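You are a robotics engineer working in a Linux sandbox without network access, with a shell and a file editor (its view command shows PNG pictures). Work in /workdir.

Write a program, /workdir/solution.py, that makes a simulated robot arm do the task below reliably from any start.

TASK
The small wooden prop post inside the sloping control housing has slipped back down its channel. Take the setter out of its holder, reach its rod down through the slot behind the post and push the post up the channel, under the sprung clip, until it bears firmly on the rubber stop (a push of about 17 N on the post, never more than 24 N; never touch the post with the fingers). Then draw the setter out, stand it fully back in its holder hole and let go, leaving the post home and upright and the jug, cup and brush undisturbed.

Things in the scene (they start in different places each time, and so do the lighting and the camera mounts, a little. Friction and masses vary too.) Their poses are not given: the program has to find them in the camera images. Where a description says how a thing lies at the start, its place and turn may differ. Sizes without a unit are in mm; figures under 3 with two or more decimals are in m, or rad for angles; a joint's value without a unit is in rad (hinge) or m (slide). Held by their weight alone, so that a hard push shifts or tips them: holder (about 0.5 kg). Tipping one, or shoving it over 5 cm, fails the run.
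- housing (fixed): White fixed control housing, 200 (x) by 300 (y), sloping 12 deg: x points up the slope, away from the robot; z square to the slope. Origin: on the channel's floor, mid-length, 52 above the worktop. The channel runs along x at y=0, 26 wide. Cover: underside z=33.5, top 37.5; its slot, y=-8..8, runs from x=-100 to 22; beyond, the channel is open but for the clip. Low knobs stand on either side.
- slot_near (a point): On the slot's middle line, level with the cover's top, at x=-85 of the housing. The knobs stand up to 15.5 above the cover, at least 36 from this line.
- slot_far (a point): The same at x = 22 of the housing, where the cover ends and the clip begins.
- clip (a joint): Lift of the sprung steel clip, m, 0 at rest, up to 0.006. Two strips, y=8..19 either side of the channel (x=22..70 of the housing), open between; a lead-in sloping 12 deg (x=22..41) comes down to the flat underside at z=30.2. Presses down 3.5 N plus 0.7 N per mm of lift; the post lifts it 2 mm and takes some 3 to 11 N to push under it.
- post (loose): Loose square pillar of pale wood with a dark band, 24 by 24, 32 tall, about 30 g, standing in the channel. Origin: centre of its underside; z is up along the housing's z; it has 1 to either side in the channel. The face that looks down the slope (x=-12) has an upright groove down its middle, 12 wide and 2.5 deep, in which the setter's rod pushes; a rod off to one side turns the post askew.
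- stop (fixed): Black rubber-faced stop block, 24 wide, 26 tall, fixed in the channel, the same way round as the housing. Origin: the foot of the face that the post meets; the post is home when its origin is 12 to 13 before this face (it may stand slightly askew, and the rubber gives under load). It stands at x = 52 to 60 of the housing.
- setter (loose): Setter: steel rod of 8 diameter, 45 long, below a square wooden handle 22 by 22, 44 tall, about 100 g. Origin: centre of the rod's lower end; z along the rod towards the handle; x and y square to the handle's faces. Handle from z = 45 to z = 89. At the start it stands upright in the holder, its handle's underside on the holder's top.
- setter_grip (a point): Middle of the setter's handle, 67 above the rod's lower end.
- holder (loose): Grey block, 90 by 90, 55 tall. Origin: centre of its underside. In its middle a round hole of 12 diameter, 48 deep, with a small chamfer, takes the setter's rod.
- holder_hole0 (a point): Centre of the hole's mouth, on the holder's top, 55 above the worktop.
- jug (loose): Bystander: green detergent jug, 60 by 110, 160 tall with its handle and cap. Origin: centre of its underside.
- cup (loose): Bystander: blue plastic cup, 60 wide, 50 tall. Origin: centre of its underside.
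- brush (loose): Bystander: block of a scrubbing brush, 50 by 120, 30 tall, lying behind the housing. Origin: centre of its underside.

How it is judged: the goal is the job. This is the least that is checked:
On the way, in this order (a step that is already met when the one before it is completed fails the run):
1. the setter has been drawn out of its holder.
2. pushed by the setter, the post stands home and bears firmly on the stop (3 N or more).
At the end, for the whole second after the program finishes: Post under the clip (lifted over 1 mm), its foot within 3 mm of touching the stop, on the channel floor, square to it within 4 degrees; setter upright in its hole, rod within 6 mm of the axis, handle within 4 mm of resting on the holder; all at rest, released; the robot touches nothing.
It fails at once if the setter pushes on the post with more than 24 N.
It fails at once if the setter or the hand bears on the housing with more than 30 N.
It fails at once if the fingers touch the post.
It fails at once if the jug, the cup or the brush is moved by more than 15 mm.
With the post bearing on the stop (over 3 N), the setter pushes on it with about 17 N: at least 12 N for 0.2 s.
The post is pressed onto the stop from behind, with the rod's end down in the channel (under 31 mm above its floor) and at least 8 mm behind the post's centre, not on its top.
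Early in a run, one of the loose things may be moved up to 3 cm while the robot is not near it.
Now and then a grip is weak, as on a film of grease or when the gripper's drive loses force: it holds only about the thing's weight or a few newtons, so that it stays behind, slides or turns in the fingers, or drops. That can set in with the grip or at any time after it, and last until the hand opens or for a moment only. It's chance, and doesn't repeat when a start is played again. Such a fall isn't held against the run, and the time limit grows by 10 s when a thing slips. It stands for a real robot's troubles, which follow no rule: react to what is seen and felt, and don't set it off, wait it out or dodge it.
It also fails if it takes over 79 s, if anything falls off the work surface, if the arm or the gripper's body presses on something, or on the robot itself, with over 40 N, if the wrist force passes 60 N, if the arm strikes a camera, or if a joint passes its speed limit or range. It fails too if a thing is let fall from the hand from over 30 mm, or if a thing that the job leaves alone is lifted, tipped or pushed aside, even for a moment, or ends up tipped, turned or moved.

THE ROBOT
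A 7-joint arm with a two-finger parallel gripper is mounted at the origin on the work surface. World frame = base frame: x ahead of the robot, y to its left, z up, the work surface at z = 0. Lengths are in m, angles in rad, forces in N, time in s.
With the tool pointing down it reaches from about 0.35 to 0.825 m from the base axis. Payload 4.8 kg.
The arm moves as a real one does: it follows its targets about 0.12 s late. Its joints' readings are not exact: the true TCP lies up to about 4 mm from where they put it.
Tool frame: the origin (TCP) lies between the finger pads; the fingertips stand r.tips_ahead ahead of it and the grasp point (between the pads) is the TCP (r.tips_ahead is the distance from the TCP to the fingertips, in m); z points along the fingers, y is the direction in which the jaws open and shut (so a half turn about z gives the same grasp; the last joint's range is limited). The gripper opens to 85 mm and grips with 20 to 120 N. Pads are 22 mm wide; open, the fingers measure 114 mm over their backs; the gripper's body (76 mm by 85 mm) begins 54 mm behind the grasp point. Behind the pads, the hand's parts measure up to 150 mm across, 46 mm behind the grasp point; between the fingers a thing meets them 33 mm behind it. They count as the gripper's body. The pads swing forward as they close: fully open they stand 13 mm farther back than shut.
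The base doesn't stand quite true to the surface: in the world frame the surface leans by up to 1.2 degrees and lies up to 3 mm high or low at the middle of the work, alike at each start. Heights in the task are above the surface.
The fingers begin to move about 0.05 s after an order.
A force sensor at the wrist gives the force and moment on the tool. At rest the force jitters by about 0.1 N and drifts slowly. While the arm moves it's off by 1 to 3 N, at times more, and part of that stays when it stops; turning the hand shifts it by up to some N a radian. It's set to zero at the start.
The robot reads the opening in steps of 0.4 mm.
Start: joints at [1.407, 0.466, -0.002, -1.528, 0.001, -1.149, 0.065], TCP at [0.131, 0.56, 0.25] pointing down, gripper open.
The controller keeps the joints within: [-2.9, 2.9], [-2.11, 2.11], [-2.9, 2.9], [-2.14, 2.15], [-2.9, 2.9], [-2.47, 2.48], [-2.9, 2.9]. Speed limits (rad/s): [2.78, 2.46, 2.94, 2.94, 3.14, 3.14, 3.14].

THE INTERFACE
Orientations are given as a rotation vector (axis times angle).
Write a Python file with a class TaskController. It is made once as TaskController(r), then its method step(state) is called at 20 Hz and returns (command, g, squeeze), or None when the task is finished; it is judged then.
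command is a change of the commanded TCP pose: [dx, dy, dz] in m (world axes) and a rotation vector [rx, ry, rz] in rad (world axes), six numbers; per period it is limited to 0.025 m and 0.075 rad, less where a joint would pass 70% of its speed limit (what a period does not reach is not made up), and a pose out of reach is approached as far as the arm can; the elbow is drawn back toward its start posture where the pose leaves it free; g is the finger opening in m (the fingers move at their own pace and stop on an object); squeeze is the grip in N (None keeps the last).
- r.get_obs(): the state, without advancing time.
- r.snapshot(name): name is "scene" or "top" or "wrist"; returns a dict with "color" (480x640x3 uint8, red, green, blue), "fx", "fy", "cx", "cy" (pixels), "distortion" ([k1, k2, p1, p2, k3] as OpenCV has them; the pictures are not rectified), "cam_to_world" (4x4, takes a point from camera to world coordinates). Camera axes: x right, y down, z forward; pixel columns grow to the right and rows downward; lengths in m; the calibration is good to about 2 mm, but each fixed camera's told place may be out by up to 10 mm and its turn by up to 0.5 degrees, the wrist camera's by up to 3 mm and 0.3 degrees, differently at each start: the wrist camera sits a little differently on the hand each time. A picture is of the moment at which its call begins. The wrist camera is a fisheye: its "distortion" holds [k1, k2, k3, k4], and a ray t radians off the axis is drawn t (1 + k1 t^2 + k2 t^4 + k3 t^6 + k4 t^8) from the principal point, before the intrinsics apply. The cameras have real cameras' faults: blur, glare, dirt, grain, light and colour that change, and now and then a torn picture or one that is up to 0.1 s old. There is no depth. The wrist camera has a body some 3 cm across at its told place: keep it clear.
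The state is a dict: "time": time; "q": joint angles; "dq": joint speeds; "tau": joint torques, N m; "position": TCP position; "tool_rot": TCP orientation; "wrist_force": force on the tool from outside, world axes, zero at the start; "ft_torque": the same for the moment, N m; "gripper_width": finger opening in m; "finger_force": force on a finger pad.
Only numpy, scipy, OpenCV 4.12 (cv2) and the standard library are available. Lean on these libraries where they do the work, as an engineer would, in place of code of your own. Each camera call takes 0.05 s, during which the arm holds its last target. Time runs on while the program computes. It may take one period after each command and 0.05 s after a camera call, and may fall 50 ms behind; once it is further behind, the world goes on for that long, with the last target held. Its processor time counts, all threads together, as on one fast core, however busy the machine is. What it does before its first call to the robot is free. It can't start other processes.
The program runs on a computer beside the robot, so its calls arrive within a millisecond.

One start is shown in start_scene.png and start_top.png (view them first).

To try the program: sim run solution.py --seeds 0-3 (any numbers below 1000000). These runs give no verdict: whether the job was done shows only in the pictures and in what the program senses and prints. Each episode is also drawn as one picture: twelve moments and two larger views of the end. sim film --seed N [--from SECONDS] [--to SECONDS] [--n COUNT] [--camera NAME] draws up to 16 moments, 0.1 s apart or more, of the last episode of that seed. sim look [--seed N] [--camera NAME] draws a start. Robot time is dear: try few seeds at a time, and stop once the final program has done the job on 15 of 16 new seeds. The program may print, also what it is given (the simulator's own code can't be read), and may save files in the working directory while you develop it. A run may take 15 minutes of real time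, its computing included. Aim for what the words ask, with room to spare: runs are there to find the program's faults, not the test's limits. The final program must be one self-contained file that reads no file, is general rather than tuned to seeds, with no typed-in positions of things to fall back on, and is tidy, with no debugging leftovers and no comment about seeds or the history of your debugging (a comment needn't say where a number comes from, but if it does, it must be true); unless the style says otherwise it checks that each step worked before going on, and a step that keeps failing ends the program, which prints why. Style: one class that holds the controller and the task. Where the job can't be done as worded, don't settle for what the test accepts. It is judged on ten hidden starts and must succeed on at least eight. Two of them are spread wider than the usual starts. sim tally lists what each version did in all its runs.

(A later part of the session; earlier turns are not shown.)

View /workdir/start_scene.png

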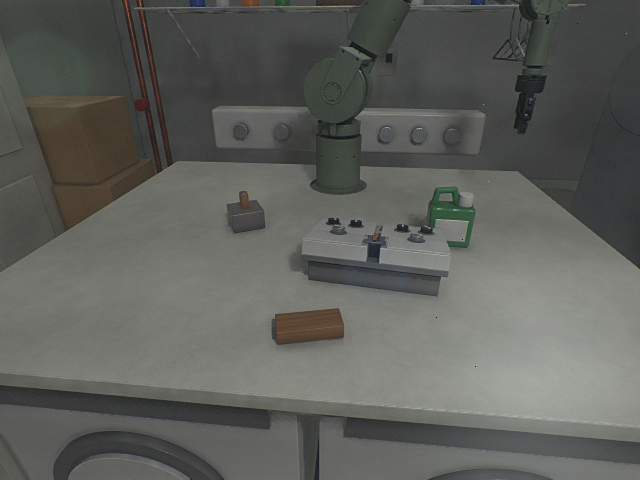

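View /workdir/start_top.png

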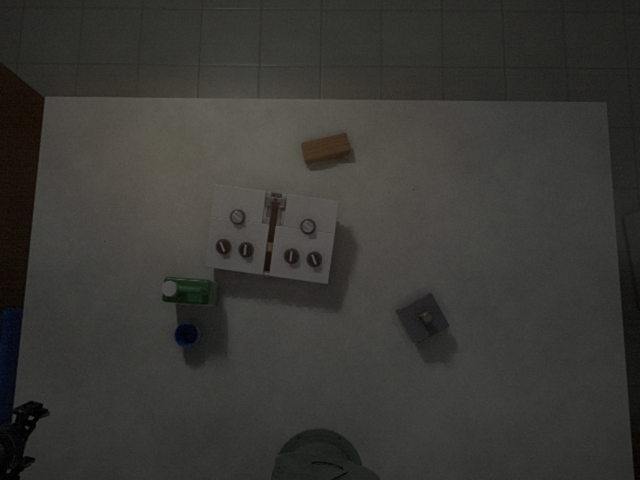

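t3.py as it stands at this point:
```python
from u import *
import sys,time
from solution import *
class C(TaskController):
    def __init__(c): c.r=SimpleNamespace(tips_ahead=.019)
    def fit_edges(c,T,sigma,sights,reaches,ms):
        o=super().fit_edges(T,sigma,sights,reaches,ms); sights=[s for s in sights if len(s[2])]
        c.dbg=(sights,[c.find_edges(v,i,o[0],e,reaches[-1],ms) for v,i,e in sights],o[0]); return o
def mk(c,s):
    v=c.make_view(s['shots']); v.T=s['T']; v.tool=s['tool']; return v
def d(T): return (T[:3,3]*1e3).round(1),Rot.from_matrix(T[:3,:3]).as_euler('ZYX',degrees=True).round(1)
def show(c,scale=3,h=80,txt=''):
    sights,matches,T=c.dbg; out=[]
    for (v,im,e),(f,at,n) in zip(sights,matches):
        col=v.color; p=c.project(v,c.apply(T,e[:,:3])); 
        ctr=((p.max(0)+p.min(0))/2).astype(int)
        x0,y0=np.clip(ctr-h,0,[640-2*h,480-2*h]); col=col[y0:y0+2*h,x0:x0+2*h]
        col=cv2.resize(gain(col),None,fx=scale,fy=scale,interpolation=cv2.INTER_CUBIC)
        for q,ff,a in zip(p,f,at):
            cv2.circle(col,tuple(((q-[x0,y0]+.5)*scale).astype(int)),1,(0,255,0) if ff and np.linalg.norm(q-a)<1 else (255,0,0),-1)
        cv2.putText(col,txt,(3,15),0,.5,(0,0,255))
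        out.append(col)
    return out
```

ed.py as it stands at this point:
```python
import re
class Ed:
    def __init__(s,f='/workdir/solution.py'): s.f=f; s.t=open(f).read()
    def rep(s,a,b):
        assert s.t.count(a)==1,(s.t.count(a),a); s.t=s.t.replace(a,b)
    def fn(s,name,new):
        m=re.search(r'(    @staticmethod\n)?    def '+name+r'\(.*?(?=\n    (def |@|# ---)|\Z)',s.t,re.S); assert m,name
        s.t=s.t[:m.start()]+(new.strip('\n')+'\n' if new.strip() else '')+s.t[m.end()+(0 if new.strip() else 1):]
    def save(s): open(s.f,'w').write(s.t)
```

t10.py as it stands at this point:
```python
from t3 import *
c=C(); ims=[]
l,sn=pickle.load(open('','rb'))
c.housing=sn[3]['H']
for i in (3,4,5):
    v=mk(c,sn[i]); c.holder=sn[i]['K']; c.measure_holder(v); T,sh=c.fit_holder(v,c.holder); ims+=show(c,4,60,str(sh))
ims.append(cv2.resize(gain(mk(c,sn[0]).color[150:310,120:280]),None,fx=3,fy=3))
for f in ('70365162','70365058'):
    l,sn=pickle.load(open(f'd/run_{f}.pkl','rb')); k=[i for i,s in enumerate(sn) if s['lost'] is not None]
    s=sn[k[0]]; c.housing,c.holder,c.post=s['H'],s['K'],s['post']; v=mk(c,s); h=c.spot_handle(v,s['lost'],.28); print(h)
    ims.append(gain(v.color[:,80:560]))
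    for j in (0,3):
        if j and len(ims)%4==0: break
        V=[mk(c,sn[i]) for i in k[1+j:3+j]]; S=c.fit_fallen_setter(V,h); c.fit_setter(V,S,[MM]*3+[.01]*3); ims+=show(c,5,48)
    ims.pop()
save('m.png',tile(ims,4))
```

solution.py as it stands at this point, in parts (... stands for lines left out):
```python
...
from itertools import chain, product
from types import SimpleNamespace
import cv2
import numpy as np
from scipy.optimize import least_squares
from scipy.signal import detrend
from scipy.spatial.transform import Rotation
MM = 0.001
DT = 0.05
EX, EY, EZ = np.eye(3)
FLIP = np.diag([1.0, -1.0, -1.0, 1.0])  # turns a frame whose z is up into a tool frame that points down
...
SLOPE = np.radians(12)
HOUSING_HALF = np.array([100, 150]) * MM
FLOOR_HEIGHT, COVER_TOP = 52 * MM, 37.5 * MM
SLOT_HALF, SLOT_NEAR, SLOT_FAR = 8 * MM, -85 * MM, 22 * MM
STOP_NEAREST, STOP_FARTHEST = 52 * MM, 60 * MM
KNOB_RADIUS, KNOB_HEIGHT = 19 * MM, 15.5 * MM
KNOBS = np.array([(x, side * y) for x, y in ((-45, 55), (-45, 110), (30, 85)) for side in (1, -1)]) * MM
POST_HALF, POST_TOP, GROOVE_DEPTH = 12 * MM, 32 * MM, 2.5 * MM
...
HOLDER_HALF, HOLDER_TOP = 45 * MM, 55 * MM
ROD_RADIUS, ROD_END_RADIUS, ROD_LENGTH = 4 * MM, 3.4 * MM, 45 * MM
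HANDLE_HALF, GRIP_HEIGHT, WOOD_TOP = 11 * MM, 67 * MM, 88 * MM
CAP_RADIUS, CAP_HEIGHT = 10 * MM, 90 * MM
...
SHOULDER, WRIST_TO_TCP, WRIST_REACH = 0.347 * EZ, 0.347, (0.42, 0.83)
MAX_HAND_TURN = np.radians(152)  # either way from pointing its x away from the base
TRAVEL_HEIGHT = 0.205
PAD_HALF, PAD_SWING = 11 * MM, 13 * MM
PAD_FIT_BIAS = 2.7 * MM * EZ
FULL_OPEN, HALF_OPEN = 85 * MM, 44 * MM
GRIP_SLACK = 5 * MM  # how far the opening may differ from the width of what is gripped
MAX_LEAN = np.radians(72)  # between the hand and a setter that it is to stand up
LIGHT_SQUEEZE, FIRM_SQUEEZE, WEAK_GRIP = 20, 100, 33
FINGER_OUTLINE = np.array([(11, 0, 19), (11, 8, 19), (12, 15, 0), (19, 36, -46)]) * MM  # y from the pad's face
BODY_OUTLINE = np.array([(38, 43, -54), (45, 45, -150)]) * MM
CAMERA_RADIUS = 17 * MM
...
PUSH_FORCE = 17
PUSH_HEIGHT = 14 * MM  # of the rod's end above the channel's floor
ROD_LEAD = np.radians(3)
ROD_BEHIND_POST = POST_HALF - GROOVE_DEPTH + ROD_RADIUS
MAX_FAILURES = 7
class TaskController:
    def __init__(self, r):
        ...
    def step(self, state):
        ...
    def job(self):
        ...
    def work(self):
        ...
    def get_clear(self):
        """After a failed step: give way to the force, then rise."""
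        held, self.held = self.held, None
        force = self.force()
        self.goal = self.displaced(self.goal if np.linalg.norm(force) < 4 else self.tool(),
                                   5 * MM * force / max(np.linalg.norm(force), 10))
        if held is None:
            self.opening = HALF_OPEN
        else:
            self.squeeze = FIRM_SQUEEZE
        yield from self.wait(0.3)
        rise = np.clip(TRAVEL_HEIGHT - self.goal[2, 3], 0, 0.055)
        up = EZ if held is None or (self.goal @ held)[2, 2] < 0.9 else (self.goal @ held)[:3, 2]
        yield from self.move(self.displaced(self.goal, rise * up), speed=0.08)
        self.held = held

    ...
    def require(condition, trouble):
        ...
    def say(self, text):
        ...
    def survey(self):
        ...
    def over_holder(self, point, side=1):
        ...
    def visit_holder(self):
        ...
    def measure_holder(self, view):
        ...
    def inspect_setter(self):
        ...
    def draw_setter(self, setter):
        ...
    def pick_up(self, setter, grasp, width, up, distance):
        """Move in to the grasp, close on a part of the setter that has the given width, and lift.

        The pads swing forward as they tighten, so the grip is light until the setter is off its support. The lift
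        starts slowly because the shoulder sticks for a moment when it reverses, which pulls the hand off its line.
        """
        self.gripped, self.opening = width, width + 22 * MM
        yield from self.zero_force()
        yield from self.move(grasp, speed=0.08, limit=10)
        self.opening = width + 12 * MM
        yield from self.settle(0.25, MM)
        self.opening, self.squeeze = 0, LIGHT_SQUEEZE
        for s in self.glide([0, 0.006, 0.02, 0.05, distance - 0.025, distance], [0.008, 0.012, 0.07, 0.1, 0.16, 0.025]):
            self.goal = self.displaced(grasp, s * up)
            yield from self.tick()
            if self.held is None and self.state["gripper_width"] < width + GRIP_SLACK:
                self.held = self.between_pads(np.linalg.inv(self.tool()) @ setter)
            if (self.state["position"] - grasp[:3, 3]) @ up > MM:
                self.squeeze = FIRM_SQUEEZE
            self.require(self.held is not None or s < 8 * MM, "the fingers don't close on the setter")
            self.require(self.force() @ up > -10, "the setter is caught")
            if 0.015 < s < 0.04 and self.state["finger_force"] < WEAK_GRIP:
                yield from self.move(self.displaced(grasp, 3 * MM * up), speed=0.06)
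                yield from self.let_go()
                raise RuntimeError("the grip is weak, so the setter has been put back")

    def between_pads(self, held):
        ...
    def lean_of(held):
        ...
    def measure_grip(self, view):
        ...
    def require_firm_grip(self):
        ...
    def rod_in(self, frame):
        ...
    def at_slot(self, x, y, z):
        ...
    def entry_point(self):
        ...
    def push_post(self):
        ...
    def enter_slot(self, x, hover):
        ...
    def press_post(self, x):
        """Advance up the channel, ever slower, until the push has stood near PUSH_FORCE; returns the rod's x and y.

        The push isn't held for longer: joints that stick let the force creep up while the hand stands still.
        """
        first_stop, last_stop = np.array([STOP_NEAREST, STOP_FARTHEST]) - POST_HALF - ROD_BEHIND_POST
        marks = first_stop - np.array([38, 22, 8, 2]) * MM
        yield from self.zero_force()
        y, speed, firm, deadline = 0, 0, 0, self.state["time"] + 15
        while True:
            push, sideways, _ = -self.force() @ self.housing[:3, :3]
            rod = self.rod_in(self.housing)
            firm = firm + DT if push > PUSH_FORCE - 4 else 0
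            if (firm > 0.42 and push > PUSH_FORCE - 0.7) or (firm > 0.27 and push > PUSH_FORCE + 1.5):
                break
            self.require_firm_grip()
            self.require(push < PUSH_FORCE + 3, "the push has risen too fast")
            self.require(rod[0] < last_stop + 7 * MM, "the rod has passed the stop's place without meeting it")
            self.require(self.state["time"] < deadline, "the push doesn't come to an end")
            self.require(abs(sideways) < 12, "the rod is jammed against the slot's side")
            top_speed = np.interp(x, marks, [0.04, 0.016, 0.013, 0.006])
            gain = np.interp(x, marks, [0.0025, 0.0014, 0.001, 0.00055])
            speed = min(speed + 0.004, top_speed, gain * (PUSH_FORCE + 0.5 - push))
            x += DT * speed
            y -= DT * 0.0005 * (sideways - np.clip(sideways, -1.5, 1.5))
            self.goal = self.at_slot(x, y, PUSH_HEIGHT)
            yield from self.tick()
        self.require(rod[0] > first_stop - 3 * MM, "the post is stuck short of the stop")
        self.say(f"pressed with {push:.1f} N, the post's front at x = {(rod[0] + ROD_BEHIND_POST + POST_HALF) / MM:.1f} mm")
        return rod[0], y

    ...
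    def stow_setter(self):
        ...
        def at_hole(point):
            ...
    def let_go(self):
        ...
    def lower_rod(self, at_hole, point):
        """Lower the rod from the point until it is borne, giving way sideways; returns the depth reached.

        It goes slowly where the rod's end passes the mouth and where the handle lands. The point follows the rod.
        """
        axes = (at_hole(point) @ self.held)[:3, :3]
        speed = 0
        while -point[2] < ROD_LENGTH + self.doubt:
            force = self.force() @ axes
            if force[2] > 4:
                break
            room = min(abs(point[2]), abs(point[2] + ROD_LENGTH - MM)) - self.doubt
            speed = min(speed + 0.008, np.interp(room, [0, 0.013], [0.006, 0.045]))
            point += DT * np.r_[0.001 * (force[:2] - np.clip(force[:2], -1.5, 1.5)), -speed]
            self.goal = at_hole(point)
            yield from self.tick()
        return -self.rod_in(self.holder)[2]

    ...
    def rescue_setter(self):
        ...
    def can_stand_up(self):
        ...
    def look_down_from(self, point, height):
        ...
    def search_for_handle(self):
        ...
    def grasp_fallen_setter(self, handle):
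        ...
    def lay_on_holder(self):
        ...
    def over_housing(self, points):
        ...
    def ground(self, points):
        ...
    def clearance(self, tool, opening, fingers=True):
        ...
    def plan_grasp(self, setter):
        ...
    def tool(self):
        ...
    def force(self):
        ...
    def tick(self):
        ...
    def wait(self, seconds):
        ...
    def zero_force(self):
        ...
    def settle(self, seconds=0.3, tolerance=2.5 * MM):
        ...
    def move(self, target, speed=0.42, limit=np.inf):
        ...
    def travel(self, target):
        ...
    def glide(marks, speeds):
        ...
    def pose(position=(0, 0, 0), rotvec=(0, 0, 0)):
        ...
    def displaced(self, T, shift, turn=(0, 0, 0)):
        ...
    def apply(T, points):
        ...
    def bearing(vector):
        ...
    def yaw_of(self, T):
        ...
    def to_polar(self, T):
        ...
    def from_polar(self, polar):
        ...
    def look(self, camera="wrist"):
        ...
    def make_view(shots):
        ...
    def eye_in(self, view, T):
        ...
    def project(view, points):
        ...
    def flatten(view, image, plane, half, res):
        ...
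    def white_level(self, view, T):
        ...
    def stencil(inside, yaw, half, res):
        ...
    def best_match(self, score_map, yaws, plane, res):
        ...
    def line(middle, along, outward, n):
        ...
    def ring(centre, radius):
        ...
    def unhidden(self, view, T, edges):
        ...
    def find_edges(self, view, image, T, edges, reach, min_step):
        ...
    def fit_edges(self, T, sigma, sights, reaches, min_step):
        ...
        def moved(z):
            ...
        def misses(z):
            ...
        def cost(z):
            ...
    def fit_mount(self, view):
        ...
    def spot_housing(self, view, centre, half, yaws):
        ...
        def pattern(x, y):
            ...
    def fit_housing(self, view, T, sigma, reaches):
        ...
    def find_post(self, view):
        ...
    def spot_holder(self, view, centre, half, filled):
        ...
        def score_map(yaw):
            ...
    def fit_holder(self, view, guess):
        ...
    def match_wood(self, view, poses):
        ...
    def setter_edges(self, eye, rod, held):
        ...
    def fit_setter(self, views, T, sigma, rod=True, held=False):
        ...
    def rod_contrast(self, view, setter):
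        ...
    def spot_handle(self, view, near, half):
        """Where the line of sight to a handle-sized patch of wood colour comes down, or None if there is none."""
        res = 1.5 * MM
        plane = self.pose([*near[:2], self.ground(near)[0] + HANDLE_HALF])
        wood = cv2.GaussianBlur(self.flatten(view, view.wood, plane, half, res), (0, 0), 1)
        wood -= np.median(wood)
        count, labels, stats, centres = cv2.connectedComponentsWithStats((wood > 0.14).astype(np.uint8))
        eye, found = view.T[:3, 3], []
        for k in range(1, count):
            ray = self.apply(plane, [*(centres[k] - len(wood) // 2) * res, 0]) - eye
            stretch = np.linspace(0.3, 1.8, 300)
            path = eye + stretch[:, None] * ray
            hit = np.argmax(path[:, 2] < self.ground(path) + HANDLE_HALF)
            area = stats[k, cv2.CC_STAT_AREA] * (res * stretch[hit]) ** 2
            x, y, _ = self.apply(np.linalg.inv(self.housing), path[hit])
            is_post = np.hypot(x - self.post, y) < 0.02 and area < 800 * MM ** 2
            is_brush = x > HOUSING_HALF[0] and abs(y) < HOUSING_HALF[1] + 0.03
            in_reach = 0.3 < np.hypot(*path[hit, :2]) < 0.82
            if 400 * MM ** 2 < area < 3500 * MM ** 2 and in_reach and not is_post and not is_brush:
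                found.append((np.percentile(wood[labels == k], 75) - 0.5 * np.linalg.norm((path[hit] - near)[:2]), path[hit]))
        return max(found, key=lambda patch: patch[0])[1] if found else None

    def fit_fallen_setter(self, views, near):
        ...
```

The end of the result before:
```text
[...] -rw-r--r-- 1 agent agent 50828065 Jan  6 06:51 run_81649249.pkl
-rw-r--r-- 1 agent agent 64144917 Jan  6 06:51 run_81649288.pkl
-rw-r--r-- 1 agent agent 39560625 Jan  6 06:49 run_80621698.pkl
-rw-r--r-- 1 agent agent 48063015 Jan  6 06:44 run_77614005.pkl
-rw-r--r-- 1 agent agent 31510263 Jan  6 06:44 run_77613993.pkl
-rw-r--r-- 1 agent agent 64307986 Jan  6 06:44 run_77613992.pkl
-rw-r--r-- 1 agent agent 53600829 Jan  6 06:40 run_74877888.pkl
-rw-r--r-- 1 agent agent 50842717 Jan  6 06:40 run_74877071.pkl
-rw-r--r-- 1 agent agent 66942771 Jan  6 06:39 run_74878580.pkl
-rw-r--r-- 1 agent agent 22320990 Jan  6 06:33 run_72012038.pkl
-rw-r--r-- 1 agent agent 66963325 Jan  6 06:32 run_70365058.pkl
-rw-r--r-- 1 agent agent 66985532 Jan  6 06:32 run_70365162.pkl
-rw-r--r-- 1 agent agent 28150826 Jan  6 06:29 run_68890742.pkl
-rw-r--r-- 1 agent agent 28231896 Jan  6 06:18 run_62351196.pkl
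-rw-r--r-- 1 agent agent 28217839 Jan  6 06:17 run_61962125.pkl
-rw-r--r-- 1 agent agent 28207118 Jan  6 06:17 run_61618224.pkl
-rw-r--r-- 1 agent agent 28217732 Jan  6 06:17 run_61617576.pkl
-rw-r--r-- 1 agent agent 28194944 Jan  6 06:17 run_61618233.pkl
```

```bash
cd /workdir && cat > t16.py <<'X'
from t3 import *
c=C(); ims=[]
for f in sys.argv[1:]:
    l,sn=pickle.load(open(f'd/run_{f}.pkl','rb'))
    print(f,'end',l[-1]['time'],'maxF',max(abs(x['wrist_force']).max() for x in l))
    for s in sn:
        if s['held'] is None: continue
        v=mk(c,s); c.held=s['held']; t=time.time(); m=c.measure_grip(v)
        print(' ',round(s['t'],1),round(m*1e3,1),*d(FLIP@c.held),round(time.time()-t,2))
        if m>.004:
            c.fit_setter([v],v.tool@c.held,[MM/20]*3+[.0001]*3,held=True); ims+=show(c,5,48,f+' '+str(round(s['t'],1)))
save('m.png',tile(ims,4))
X
python3 t16.py 77613992 77613993 77614005 80621698
```

View /workdir/m.png

```text
77613992 end 53.725 maxF 25.60934163457628
  12.6 1.4 [  1.7  -0.2 -69.2] [ 0.  -1.  -0.2] 0.19
  15.3 0.1 [  1.9   0.1 -69.2] [ 0. -1.  0.] 0.19
  25.1 29.2 [ -1.7  -9.6 -96.6] [ 0.2  0.7 -6.9] 0.16
77613993 end 78.75 maxF 54.38559546347787
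  19.9 0.8 [  0.9  -0.3 -69.1] [ 0.  -0.6 -0.3] 0.17
  21.8 0.2 [  0.7  -0.1 -69.1] [-0.  -0.6 -0.1] 0.17
  31.5 22.9 [ -0.9  -9.2 -90. ] [-0.1  0.9 -5.8] 0.13
  57.3 9.2 [ -0.9  -9.2 -90.1] [-0.1  0.9 -6.5] 0.11
77614005 end 77.5917 maxF 27.642322026273842
  14.8 1.1 [  1.4  -0.3 -70.1] [ 0.  -1.4 -0.2] 0.14
  17.1 0.3 [  1.4  -0.3 -70.1] [ 0.  -1.4 -0.2] 0.13
  27.4 17.3 [  2.4  -7.1 -85.9] [ 0. -2. -5.] 0.12
  54.1 1.1 [  1.6  -0.2 -69.4] [ 0.  -1.2 -0.2] 0.3
  56.3 0.2 [  1.6  -0.2 -69.4] [ 0.  -1.4 -0.2] 0.23
  67.4 0.3 [  1.6  -0.3 -69.4] [ 0.  -1.7 -0.2] 0.14
  70.7 0.1 [  1.8  -0.  -69.4] [-0.  -1.5 -0. ] 0.13
80621698 end 62.9583 maxF 27.60216782382874
  12.9 1.1 [  1.5  -0.3 -70.1] [ 0.  -0.7 -0.2] 0.14
  14.7 0.1 [  1.4  -0.3 -70.1] [ 0.  -0.7 -0.3] 0.13
  24.5 21.9 [ -0.2  -9.4 -90. ] [-0.2  0.8 -6. ] 0.15
  39.9 0.8 [ -0.1  -0.4 -68.9] [ 0.  -0.2 -0.3] 0.17
  41.8 0.1 [ -0.1  -0.3 -68.9] [ 0.  -0.2 -0.3] 0.18
  52.5 0.0 [ -0.1  -0.3 -68.9] [ 0.  -0.2 -0.3] 0.15
  55.7 0.0 [ -0.1  -0.3 -68.9] [ 0.  -0.2 -0.3] 0.14
```

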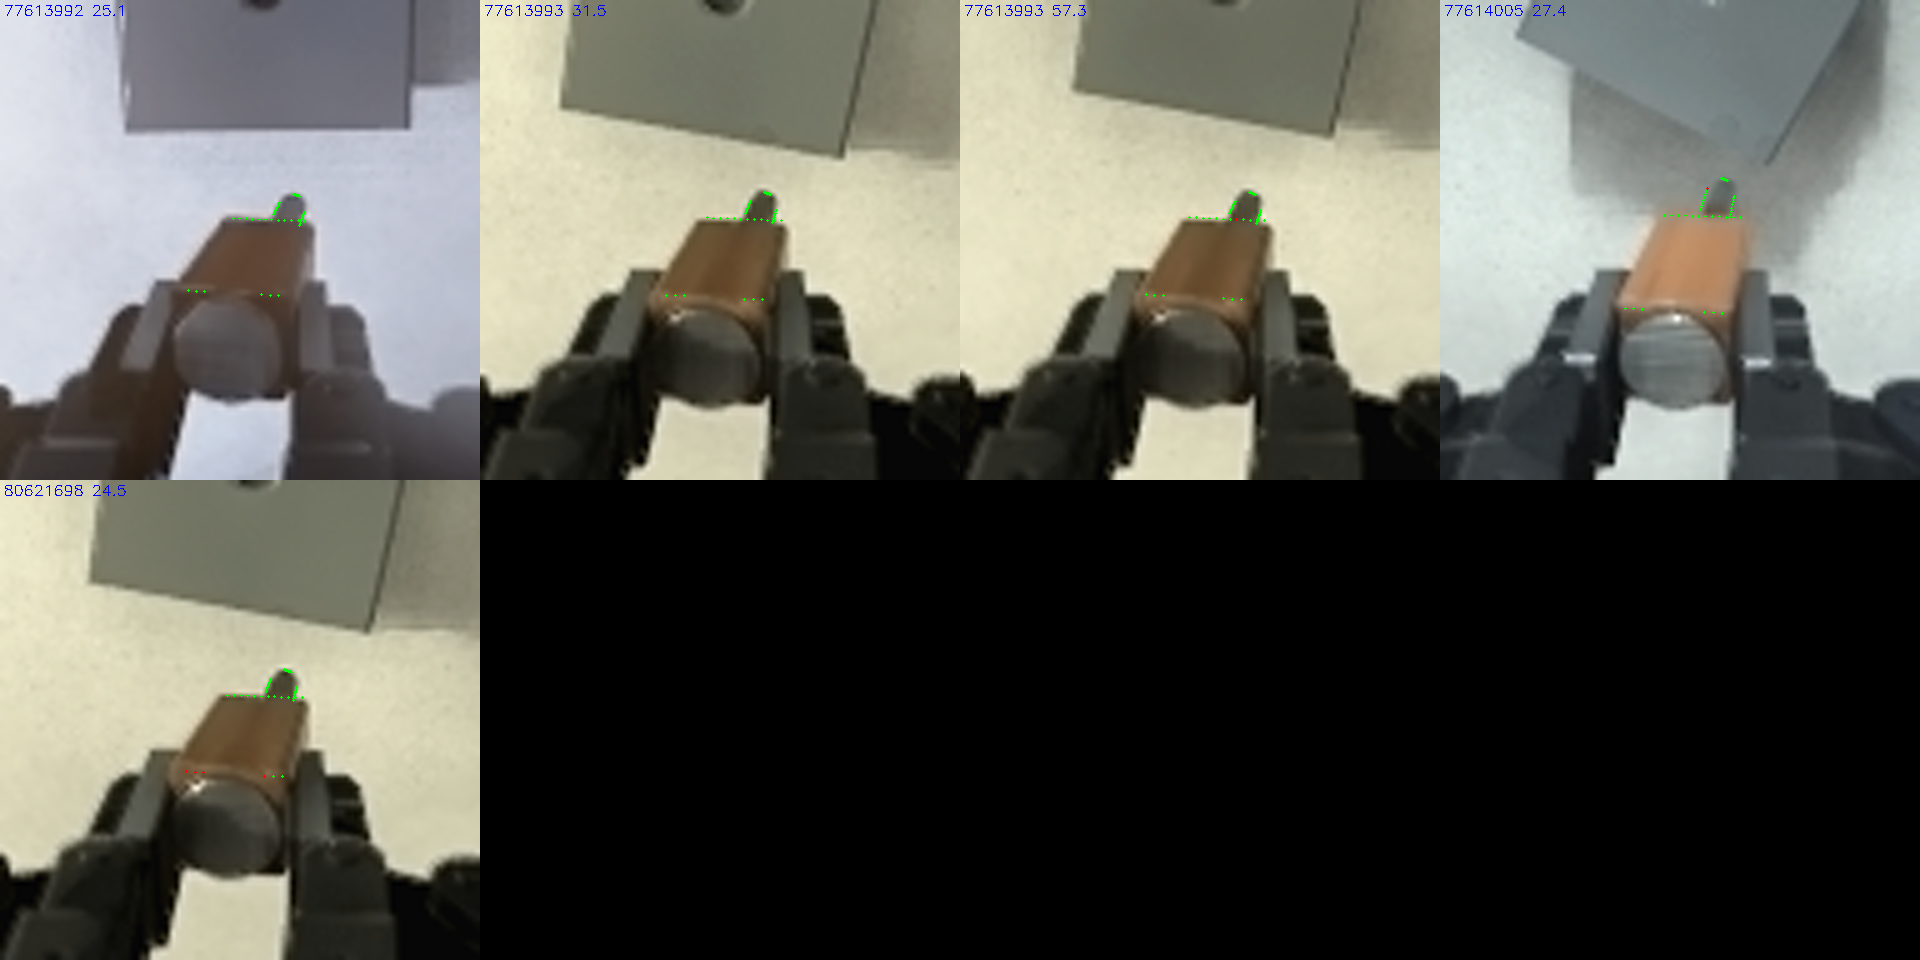

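```bash
cd /workdir && cp solution.py v2.py && cat > e1.py <<'X'
from ed import Ed
e=Ed()
e.rep("""        speed = 0
        while -point[2]""","""        speed, top_speed = 0, 0.045 if self.doubt < 4 * MM else 0.013
        while -point[2]""")
e.rep("[0.006, 0.045]))","[0.006, top_speed]))")
e.save()
X
python3 e1.py; cat > t17.py <<'X'
from t3 import *
c=C(); ims=[]
for f in sys.argv[1:]:
    l,sn=pickle.load(open(f'd/run_{f}.pkl','rb')); k=[i for i,s in enumerate(sn) if s['lost'] is not None]
    print(f,l[-1]['time'],[(round(sn[i]['t'],1)) for i in k])
    for i in k[:4]:
        v=mk(c,sn[i]); ims.append(gain(v.color))
save('m.png',tile(ims,4))
X
python3 t17.py 81649249 81649288 84082912
```

View /workdir/m.png

```text
81649249 78.725 [17.7, 19.5, 20.5, 35.7, 37.2, 44.9]
81649288 42.175 [16.5, 17.6, 18.8, 20.3, 26.9, 28.1, 29.3, 30.8, 37.5, 38.7, 39.9, 41.4]
84082912 23.0 [15.7, 17.5, 18.5]
```

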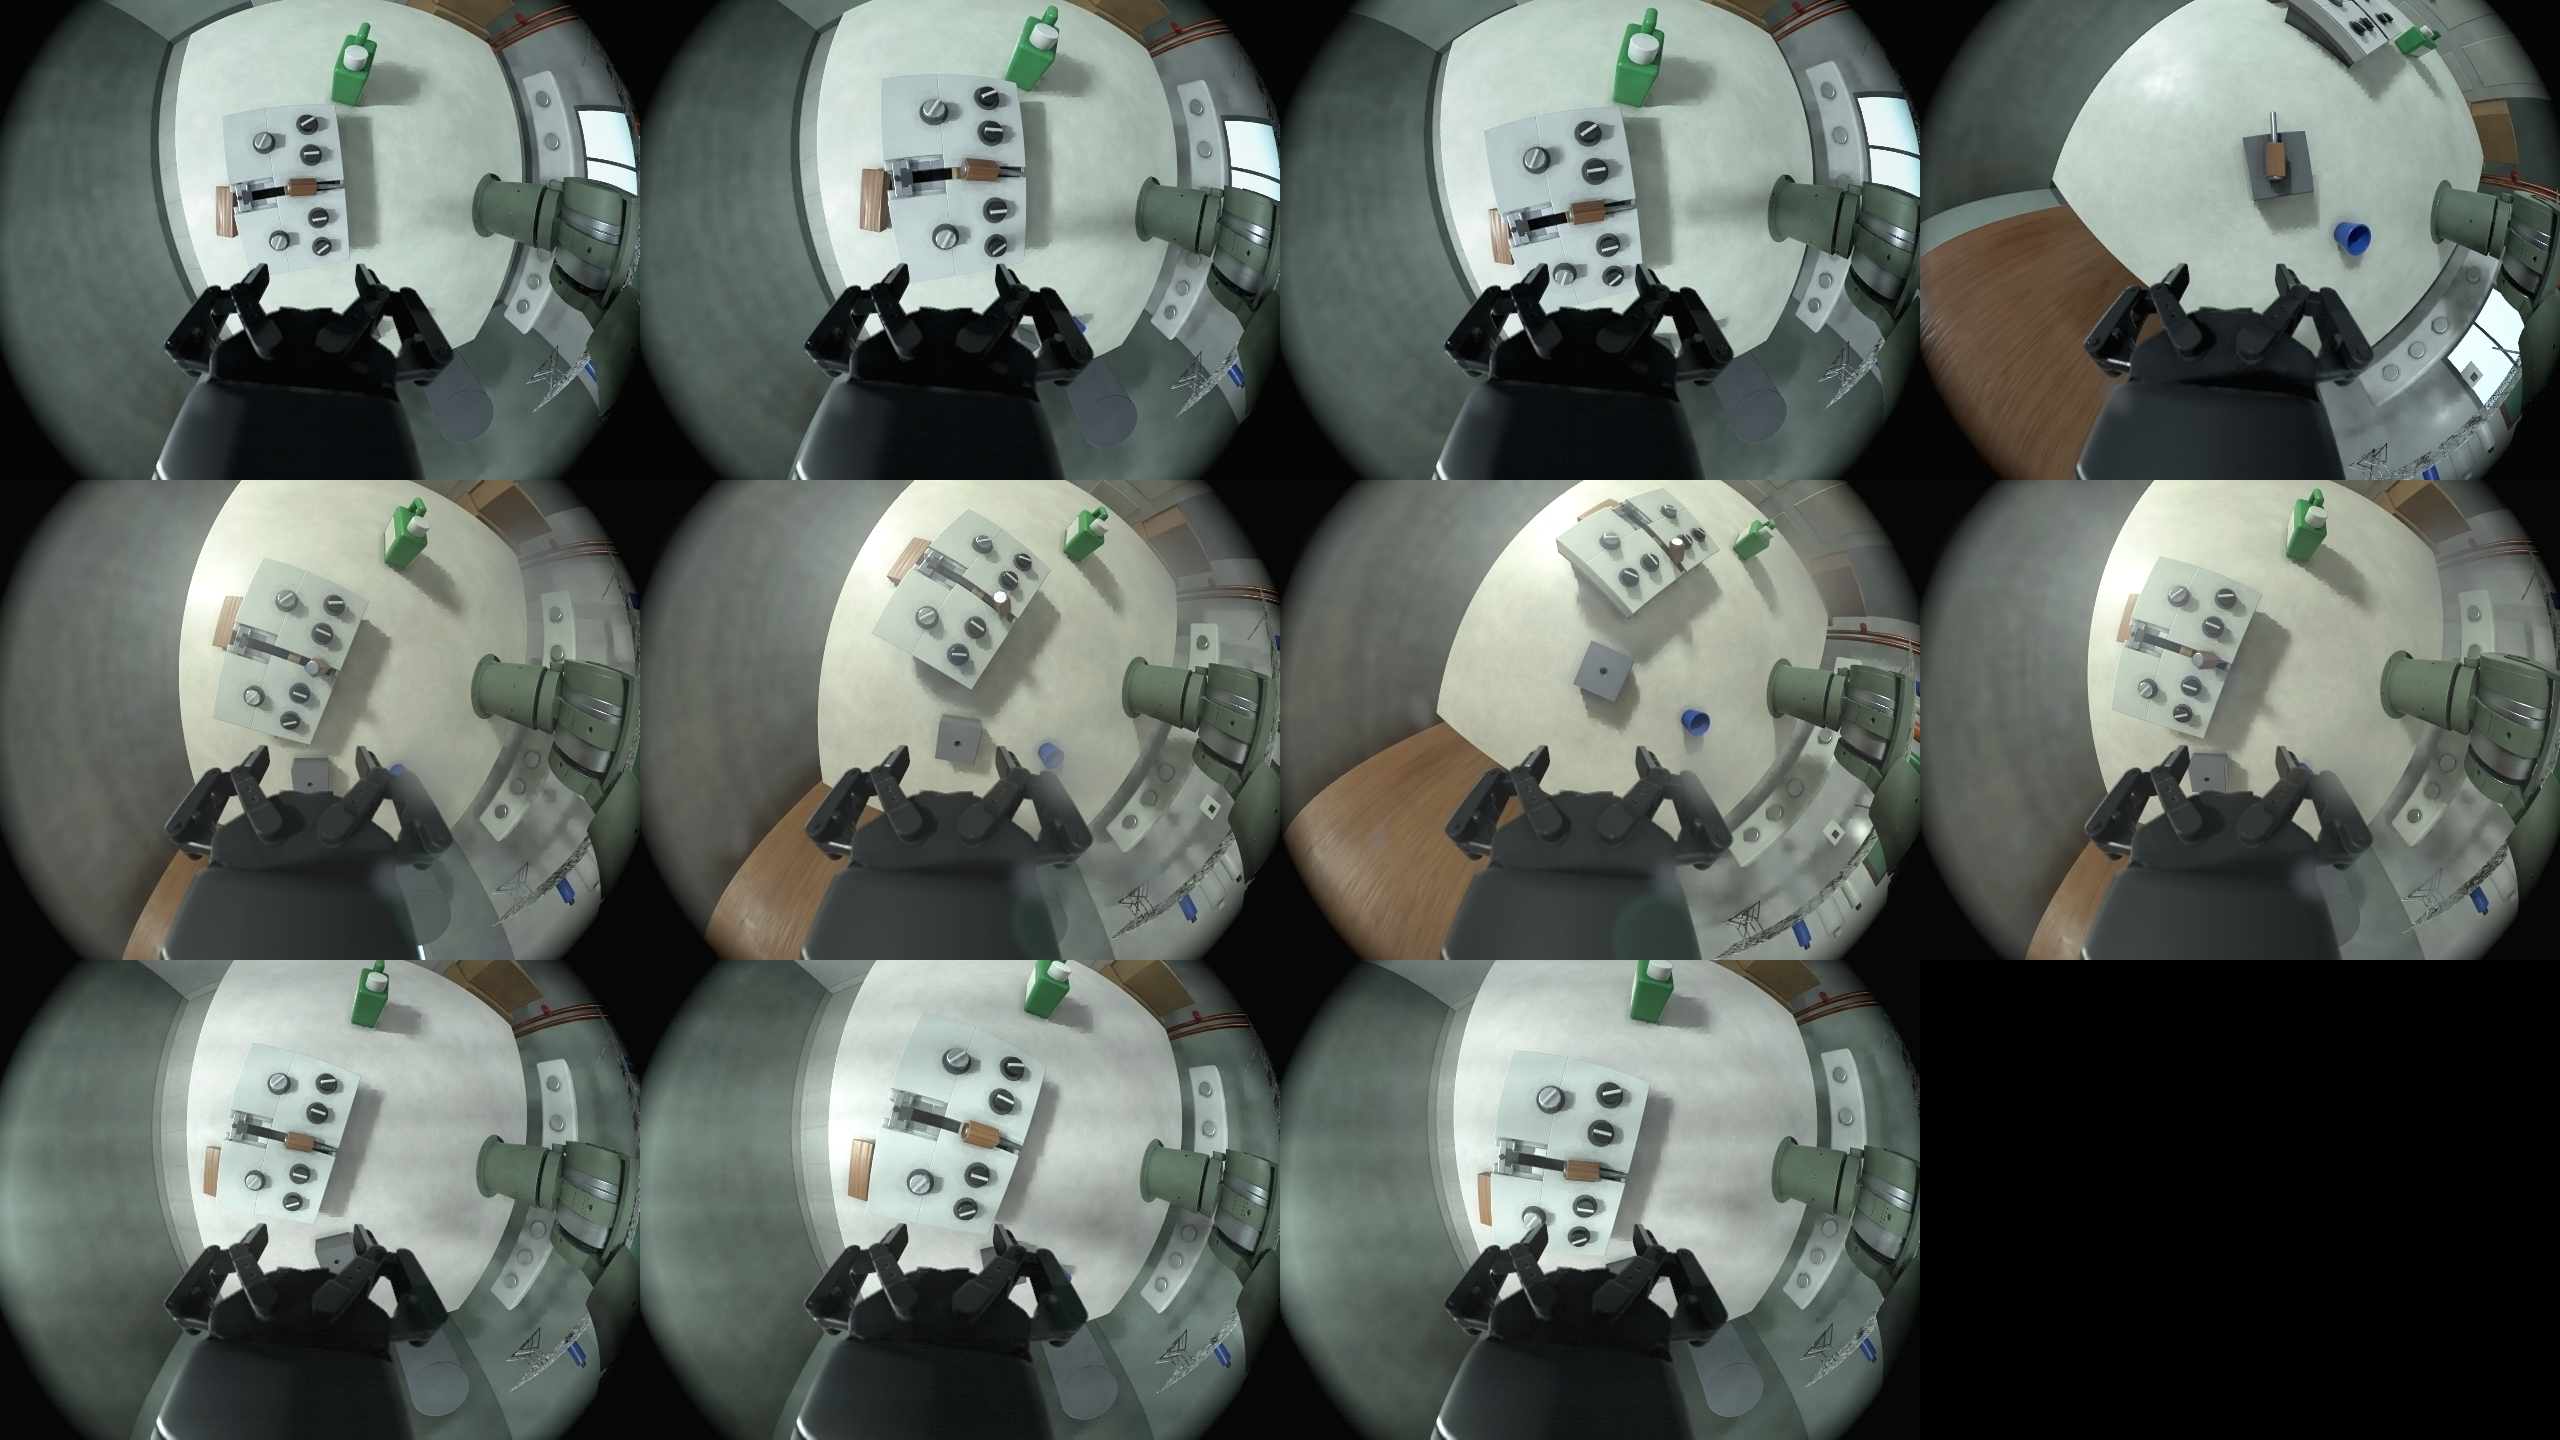

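```bash
cd /workdir && cat > t18.py <<'X'
from t3 import *
c=C(); ims=[]
for f,js in (('81649288',(0,1,2,3)),('81649249',(0,3)),('84082912',(0,1))):
    l,sn=pickle.load(open(f'd/run_{f}.pkl','rb')); k=[i for i,s in enumerate(sn) if s['lost'] is not None]
    for j in js:
        s=sn[k[j]]; c.housing,c.holder,c.post=s['H'],s['K'],s['post']; v=mk(c,s); near=s['lost']; res=1.5*MM
        plane = c.pose([*near[:2], c.ground(near)[0] + HANDLE_HALF])
        wood = cv2.GaussianBlur(c.flatten(v, v.wood, plane, .1, res), (0, 0), 1)
        w2=wood-cv2.medianBlur(np.clip(wood*200+100,0,255).astype(np.uint8),61)/200.+.5
        col=gain(c.flatten(v,v.color,plane,.1,res))
        g=lambda w: cv2.applyColorMap(np.clip(w/.3*255,0,255).astype(np.uint8),cv2.COLORMAP_JET)[...,::-1]
        ims+=[cv2.resize(x,None,fx=2.4,fy=2.4) for x in (col,g(wood-np.median(wood)),g(w2))]
        print(f,j,c.spot_handle(v,near,.28),c.post)
save('m.png',tile(ims,6))
X
python3 t18.py
```

View /workdir/m.png

```text
81649288 0 None -0.016
81649288 1 None -0.016
81649288 2 None -0.016
81649288 3 None -0.016
81649249 0 [ 0.5855 -0.0637  0.0991] -0.00449999999999999
81649249 3 [0.4831 0.3873 0.0691] -0.00449999999999999
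84082912 0 [0.612  0.0263 0.0968] -0.017
84082912 1 [0.6116 0.0268 0.0964] -0.017
```

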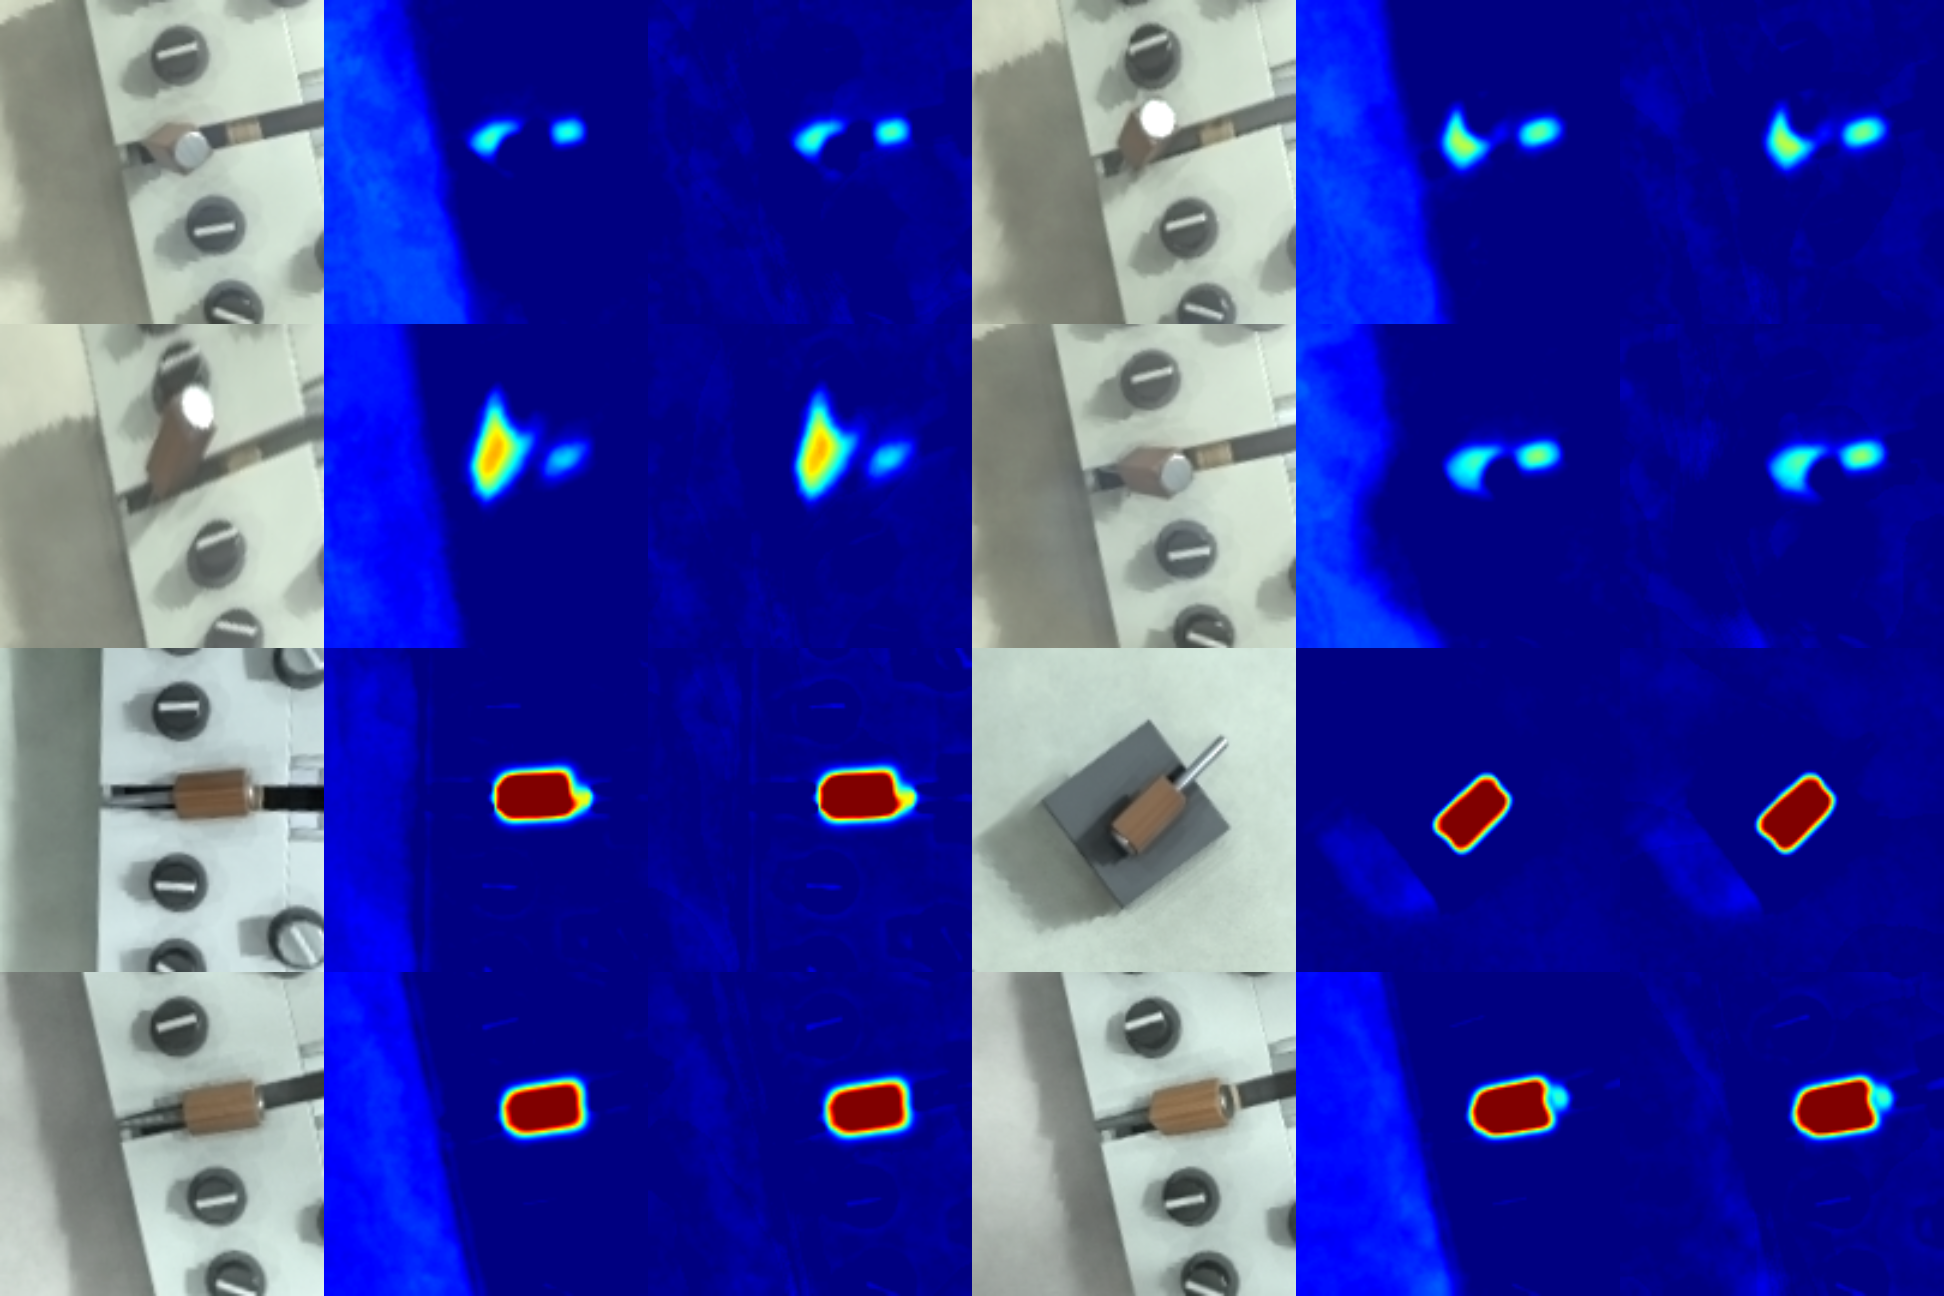

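```bash
cd /workdir && cat > t19.py <<'X'
from t3 import *
for f in ('84082912','80621698','77614005'):
    l,sn=pickle.load(open(f'd/run_{f}.pkl','rb'))
    ks=[i for i in range(1,len(l)) if l[i]['g']==0 and l[i-1]['g']>0]
    for k in (ks if f[1]=='4' else ks[:1]):
        L=l[k:k+30]; print(f,L[0]['time'])
        print(' Fz',np.array([(x['wrist_force']-x['tare'])[2] for x in L]).round().astype(int))
        print(' ff',np.array([x['finger_force'] for x in L]).round().astype(int))
        print(' w ',np.array([x['gripper_width']*1e3 for x in L]).round().astype(int))
        print(' dz',np.array([(x['position'][2]-L[0]['goal'][2,3])*1e3 for x in L]).round().astype(int))
        print(' s ',np.array([(x['goal'][2,3]-L[0]['goal'][2,3])*1e3 for x in L]).round().astype(int))
X
python3 - <<'X'
import numpy as np; np.set_printoptions(linewidth=220); exec(open('/workdir/t19.py').read().replace("for f in (","np.set_printoptions(linewidth=220)\nfor f in (",1))
X
```

```text
84082912 8.8667
 Fz [ 0  0  0  7  8 11  5 -1 -1 -2 -1 -1 -1 -1 -1 -1 -1 -1 -1 -1 -1 -1 -2 -2 -2 -1 -1 -1 -1 -1]
 ff [ 0  0  0 22 22 23 22 22 22 22 97 97 97 97 97 97 97 97 97 97 97 97 97 97 97 97 97 97 97 97]
 w  [34 34 28 22 22 22 22 22 22 22 21 21 21 21 21 21 21 21 21 21 21 21 21 21 21 21 21 21 21 21]
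 dz [ 0  0  0  0  0  0  0  0  0  1  1  2  3  4  5  6  7  8  8  9 10 11 13 15 18 22 26 31 36 40]
 s  [ 0  0  1  1  2  2  3  3  4  4  5  5  6  7  7  8 10 11 13 15 17 21 24 28 32 36 40 45 49 54]
84082912 22.7
 Fz [ 0  0  0  4  3 38 86]
 ff [  0   0   1  15  15  84 101]
 w  [34 34 28 24 24 16 14]
 dz [0 0 0 0 1 1 2]
 s  [0 0 1 1 2 6 6]
80621698 10.0583
 Fz [ 0  0  0  2 -2 -2 -1 -1 -2 -2 -2 -1 -1 -1 -1 -2 -2 -1 -1 -2 -1 -2 -2 -2 -2 -3 -2 -2 -1 -1]
 ff [ 0  0  0 22 97 97 97 97 97 97 97 97 97 97 97 97 97 97 97 97 97 97 97 97 97 97 97 97 97 97]
 w  [34 34 28 22 21 21 21 21 21 21 21 21 21 21 21 21 21 21 21 21 21 21 21 21 21 21 21 21 21 21]
 dz [ 0  1  1  1  1  1  2  2  3  3  3  4  5  5  6  6  7  8  9 10 11 12 14 16 18 21 25 30 35 40]
 s  [ 0  0  1  1  2  2  3  3  4  4  5  5  6  7  7  8 10 11 13 15 17 21 24 28 32 36 40 45 49 54]
77614005 11.5417
 Fz [ 0  0  0 -1 -1 -1 -1 -1 -1 -1 -1 -1 -1 -1 -1 -1 -1 -1 -1 -1 -1 -1 -1 -2 -2 -2 -2 -2 -1 -1]
 ff [ 0  0  0 22 97 97 97 97 97 97 97 97 97 97 97 97 97 97 97 97 97 97 97 97 97 97 97 97 97 97]
 w  [34 34 28 22 21 21 21 21 21 21 21 21 21 21 21 21 21 21 21 21 21 21 21 21 21 21 21 21 21 21]
 dz [-1  0  0  1  1  2  2  2  3  3  4  4  5  5  6  7  7  8  9 10 11 12 14 16 18 21 25 29 34 39]
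 s  [ 0  0  1  1  2  2  3  3  4  4  5  5  6  7  7  8 10 11 13 15 17 21 24 28 32 36 40 45 49 54]
```

```bash
cd /workdir && cat > e2.py <<'X'
from ed import Ed
e=Ed()
e.rep("""                self.squeeze = FIRM_SQUEEZE
            self.require(self.held is not None or s < 8 * MM, "the fingers don't close on the setter")
""","""                self.squeeze = min(self.squeeze + 20, FIRM_SQUEEZE)
            if self.force() @ up > 25:
                yield from self.let_go()
                raise RuntimeError("the pads ride up on the setter")
            self.require(self.held is not None or s < 8 * MM, "the fingers don't close on the setter")
""")
e.rep("""            rod = self.rod_in(self.housing)
            firm =""","""            rod = self.rod_in(self.housing)
            self.post = max(self.post, rod[0] + ROD_BEHIND_POST)
            firm =""")
e.rep("""        wood -= np.median(wood)
        count, labels, stats, centres = cv2.connectedComponentsWithStats((wood > 0.14).astype(np.uint8))
""","""        wood = cv2.morphologyEx(wood, cv2.MORPH_TOPHAT, np.ones((55, 55), np.uint8))
        count, labels, stats, centres = cv2.connectedComponentsWithStats((wood > 0.13).astype(np.uint8))
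""")
e.rep("400 * MM ** 2 < area","250 * MM ** 2 < area")
e.save()
X
python3 e2.py; cat > t20.py <<'X'
from t3 import *
import v2
c=C()
mx=[]
for f in sorted(glob.glob('d/run_[678]*')):
    l,sn=pickle.load(open(f,'rb')); 
    ks=[i for i in range(1,len(l)) if l[i]['g']==0 and l[i-1]['g']>0]
    mx+=[round(max((x['wrist_force']-x['tare'])[2] for x in l[k:k+30])) for k in ks]
    k=[i for i,s in enumerate(sn) if s.get('lost') is not None]
    for j in k[:6]:
        s=sn[j]; c.housing,c.holder,c.post=s['H'],s['K'],s['post']; v=mk(c,s)
        a=c.spot_handle(v,s['lost'],.28); b=v2.TaskController.spot_handle(c,v,s['lost'],.28)
        if a is None or b is None or np.linalg.norm(a-b)>.003: print(f,j,round(s['t'],1),a,b, None if a is None else c.apply(np.linalg.inv(c.housing),a)*1e3)
print(mx)
X
python3 t20.py
```

```text
d/run_74877071.pkl 10 35.2 [0.2498 0.3121 0.0161] [0.3789 0.3508 0.0706] [-356.3663  187.4363   33.2861]
d/run_74877071.pkl 11 36.4 [0.2561 0.3217 0.0165] [0.38   0.3525 0.0706] [-351.3101  197.6888   32.7218]
d/run_74877888.pkl 10 35.3 [0.3306 0.3107 0.0161] [0.5152 0.1826 0.0703] [-328.0845  327.0744   25.0177]
d/run_81649249.pkl 10 35.7 [0.2642 0.3424 0.0157] [0.4831 0.3873 0.0691] [-347.142   410.4493   31.502 ]
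d/run_81649249.pkl 11 37.2 [0.2678 0.3528 0.0149] [0.4846 0.3888 0.0692] [-343.5762  420.8314   29.9223]
d/run_81649249.pkl 12 44.9 [0.2436 0.3711 0.0153] None [-366.9081  439.5057   35.2797]
d/run_81649288.pkl 7 16.5 None None None
d/run_81649288.pkl 8 17.6 [0.5424 0.0786 0.0901] None [-62.998   -1.9507  47.9828]
d/run_81649288.pkl 9 18.8 [0.5462 0.0717 0.0914] None [-57.6677  -7.9983  48.2104]
d/run_81649288.pkl 10 20.3 [0.5469 0.0797 0.0901] None [-58.8383   0.0029  47.1311]
d/run_81649288.pkl 13 26.9 [0.208  0.3128 0.0152] None [-445.748   158.3886   51.7741]
d/run_81649288.pkl 14 28.1 None None None
[25, 10, 8, 0, 10, 6, 3, 2, 12, 5, 17, 5, 5, 0, 17, 6, 2, 6, 3, 6, 3, 8, 0, 5, 5, 2, 5, 7, 3, 3, 6, 16, 11, 86]
```

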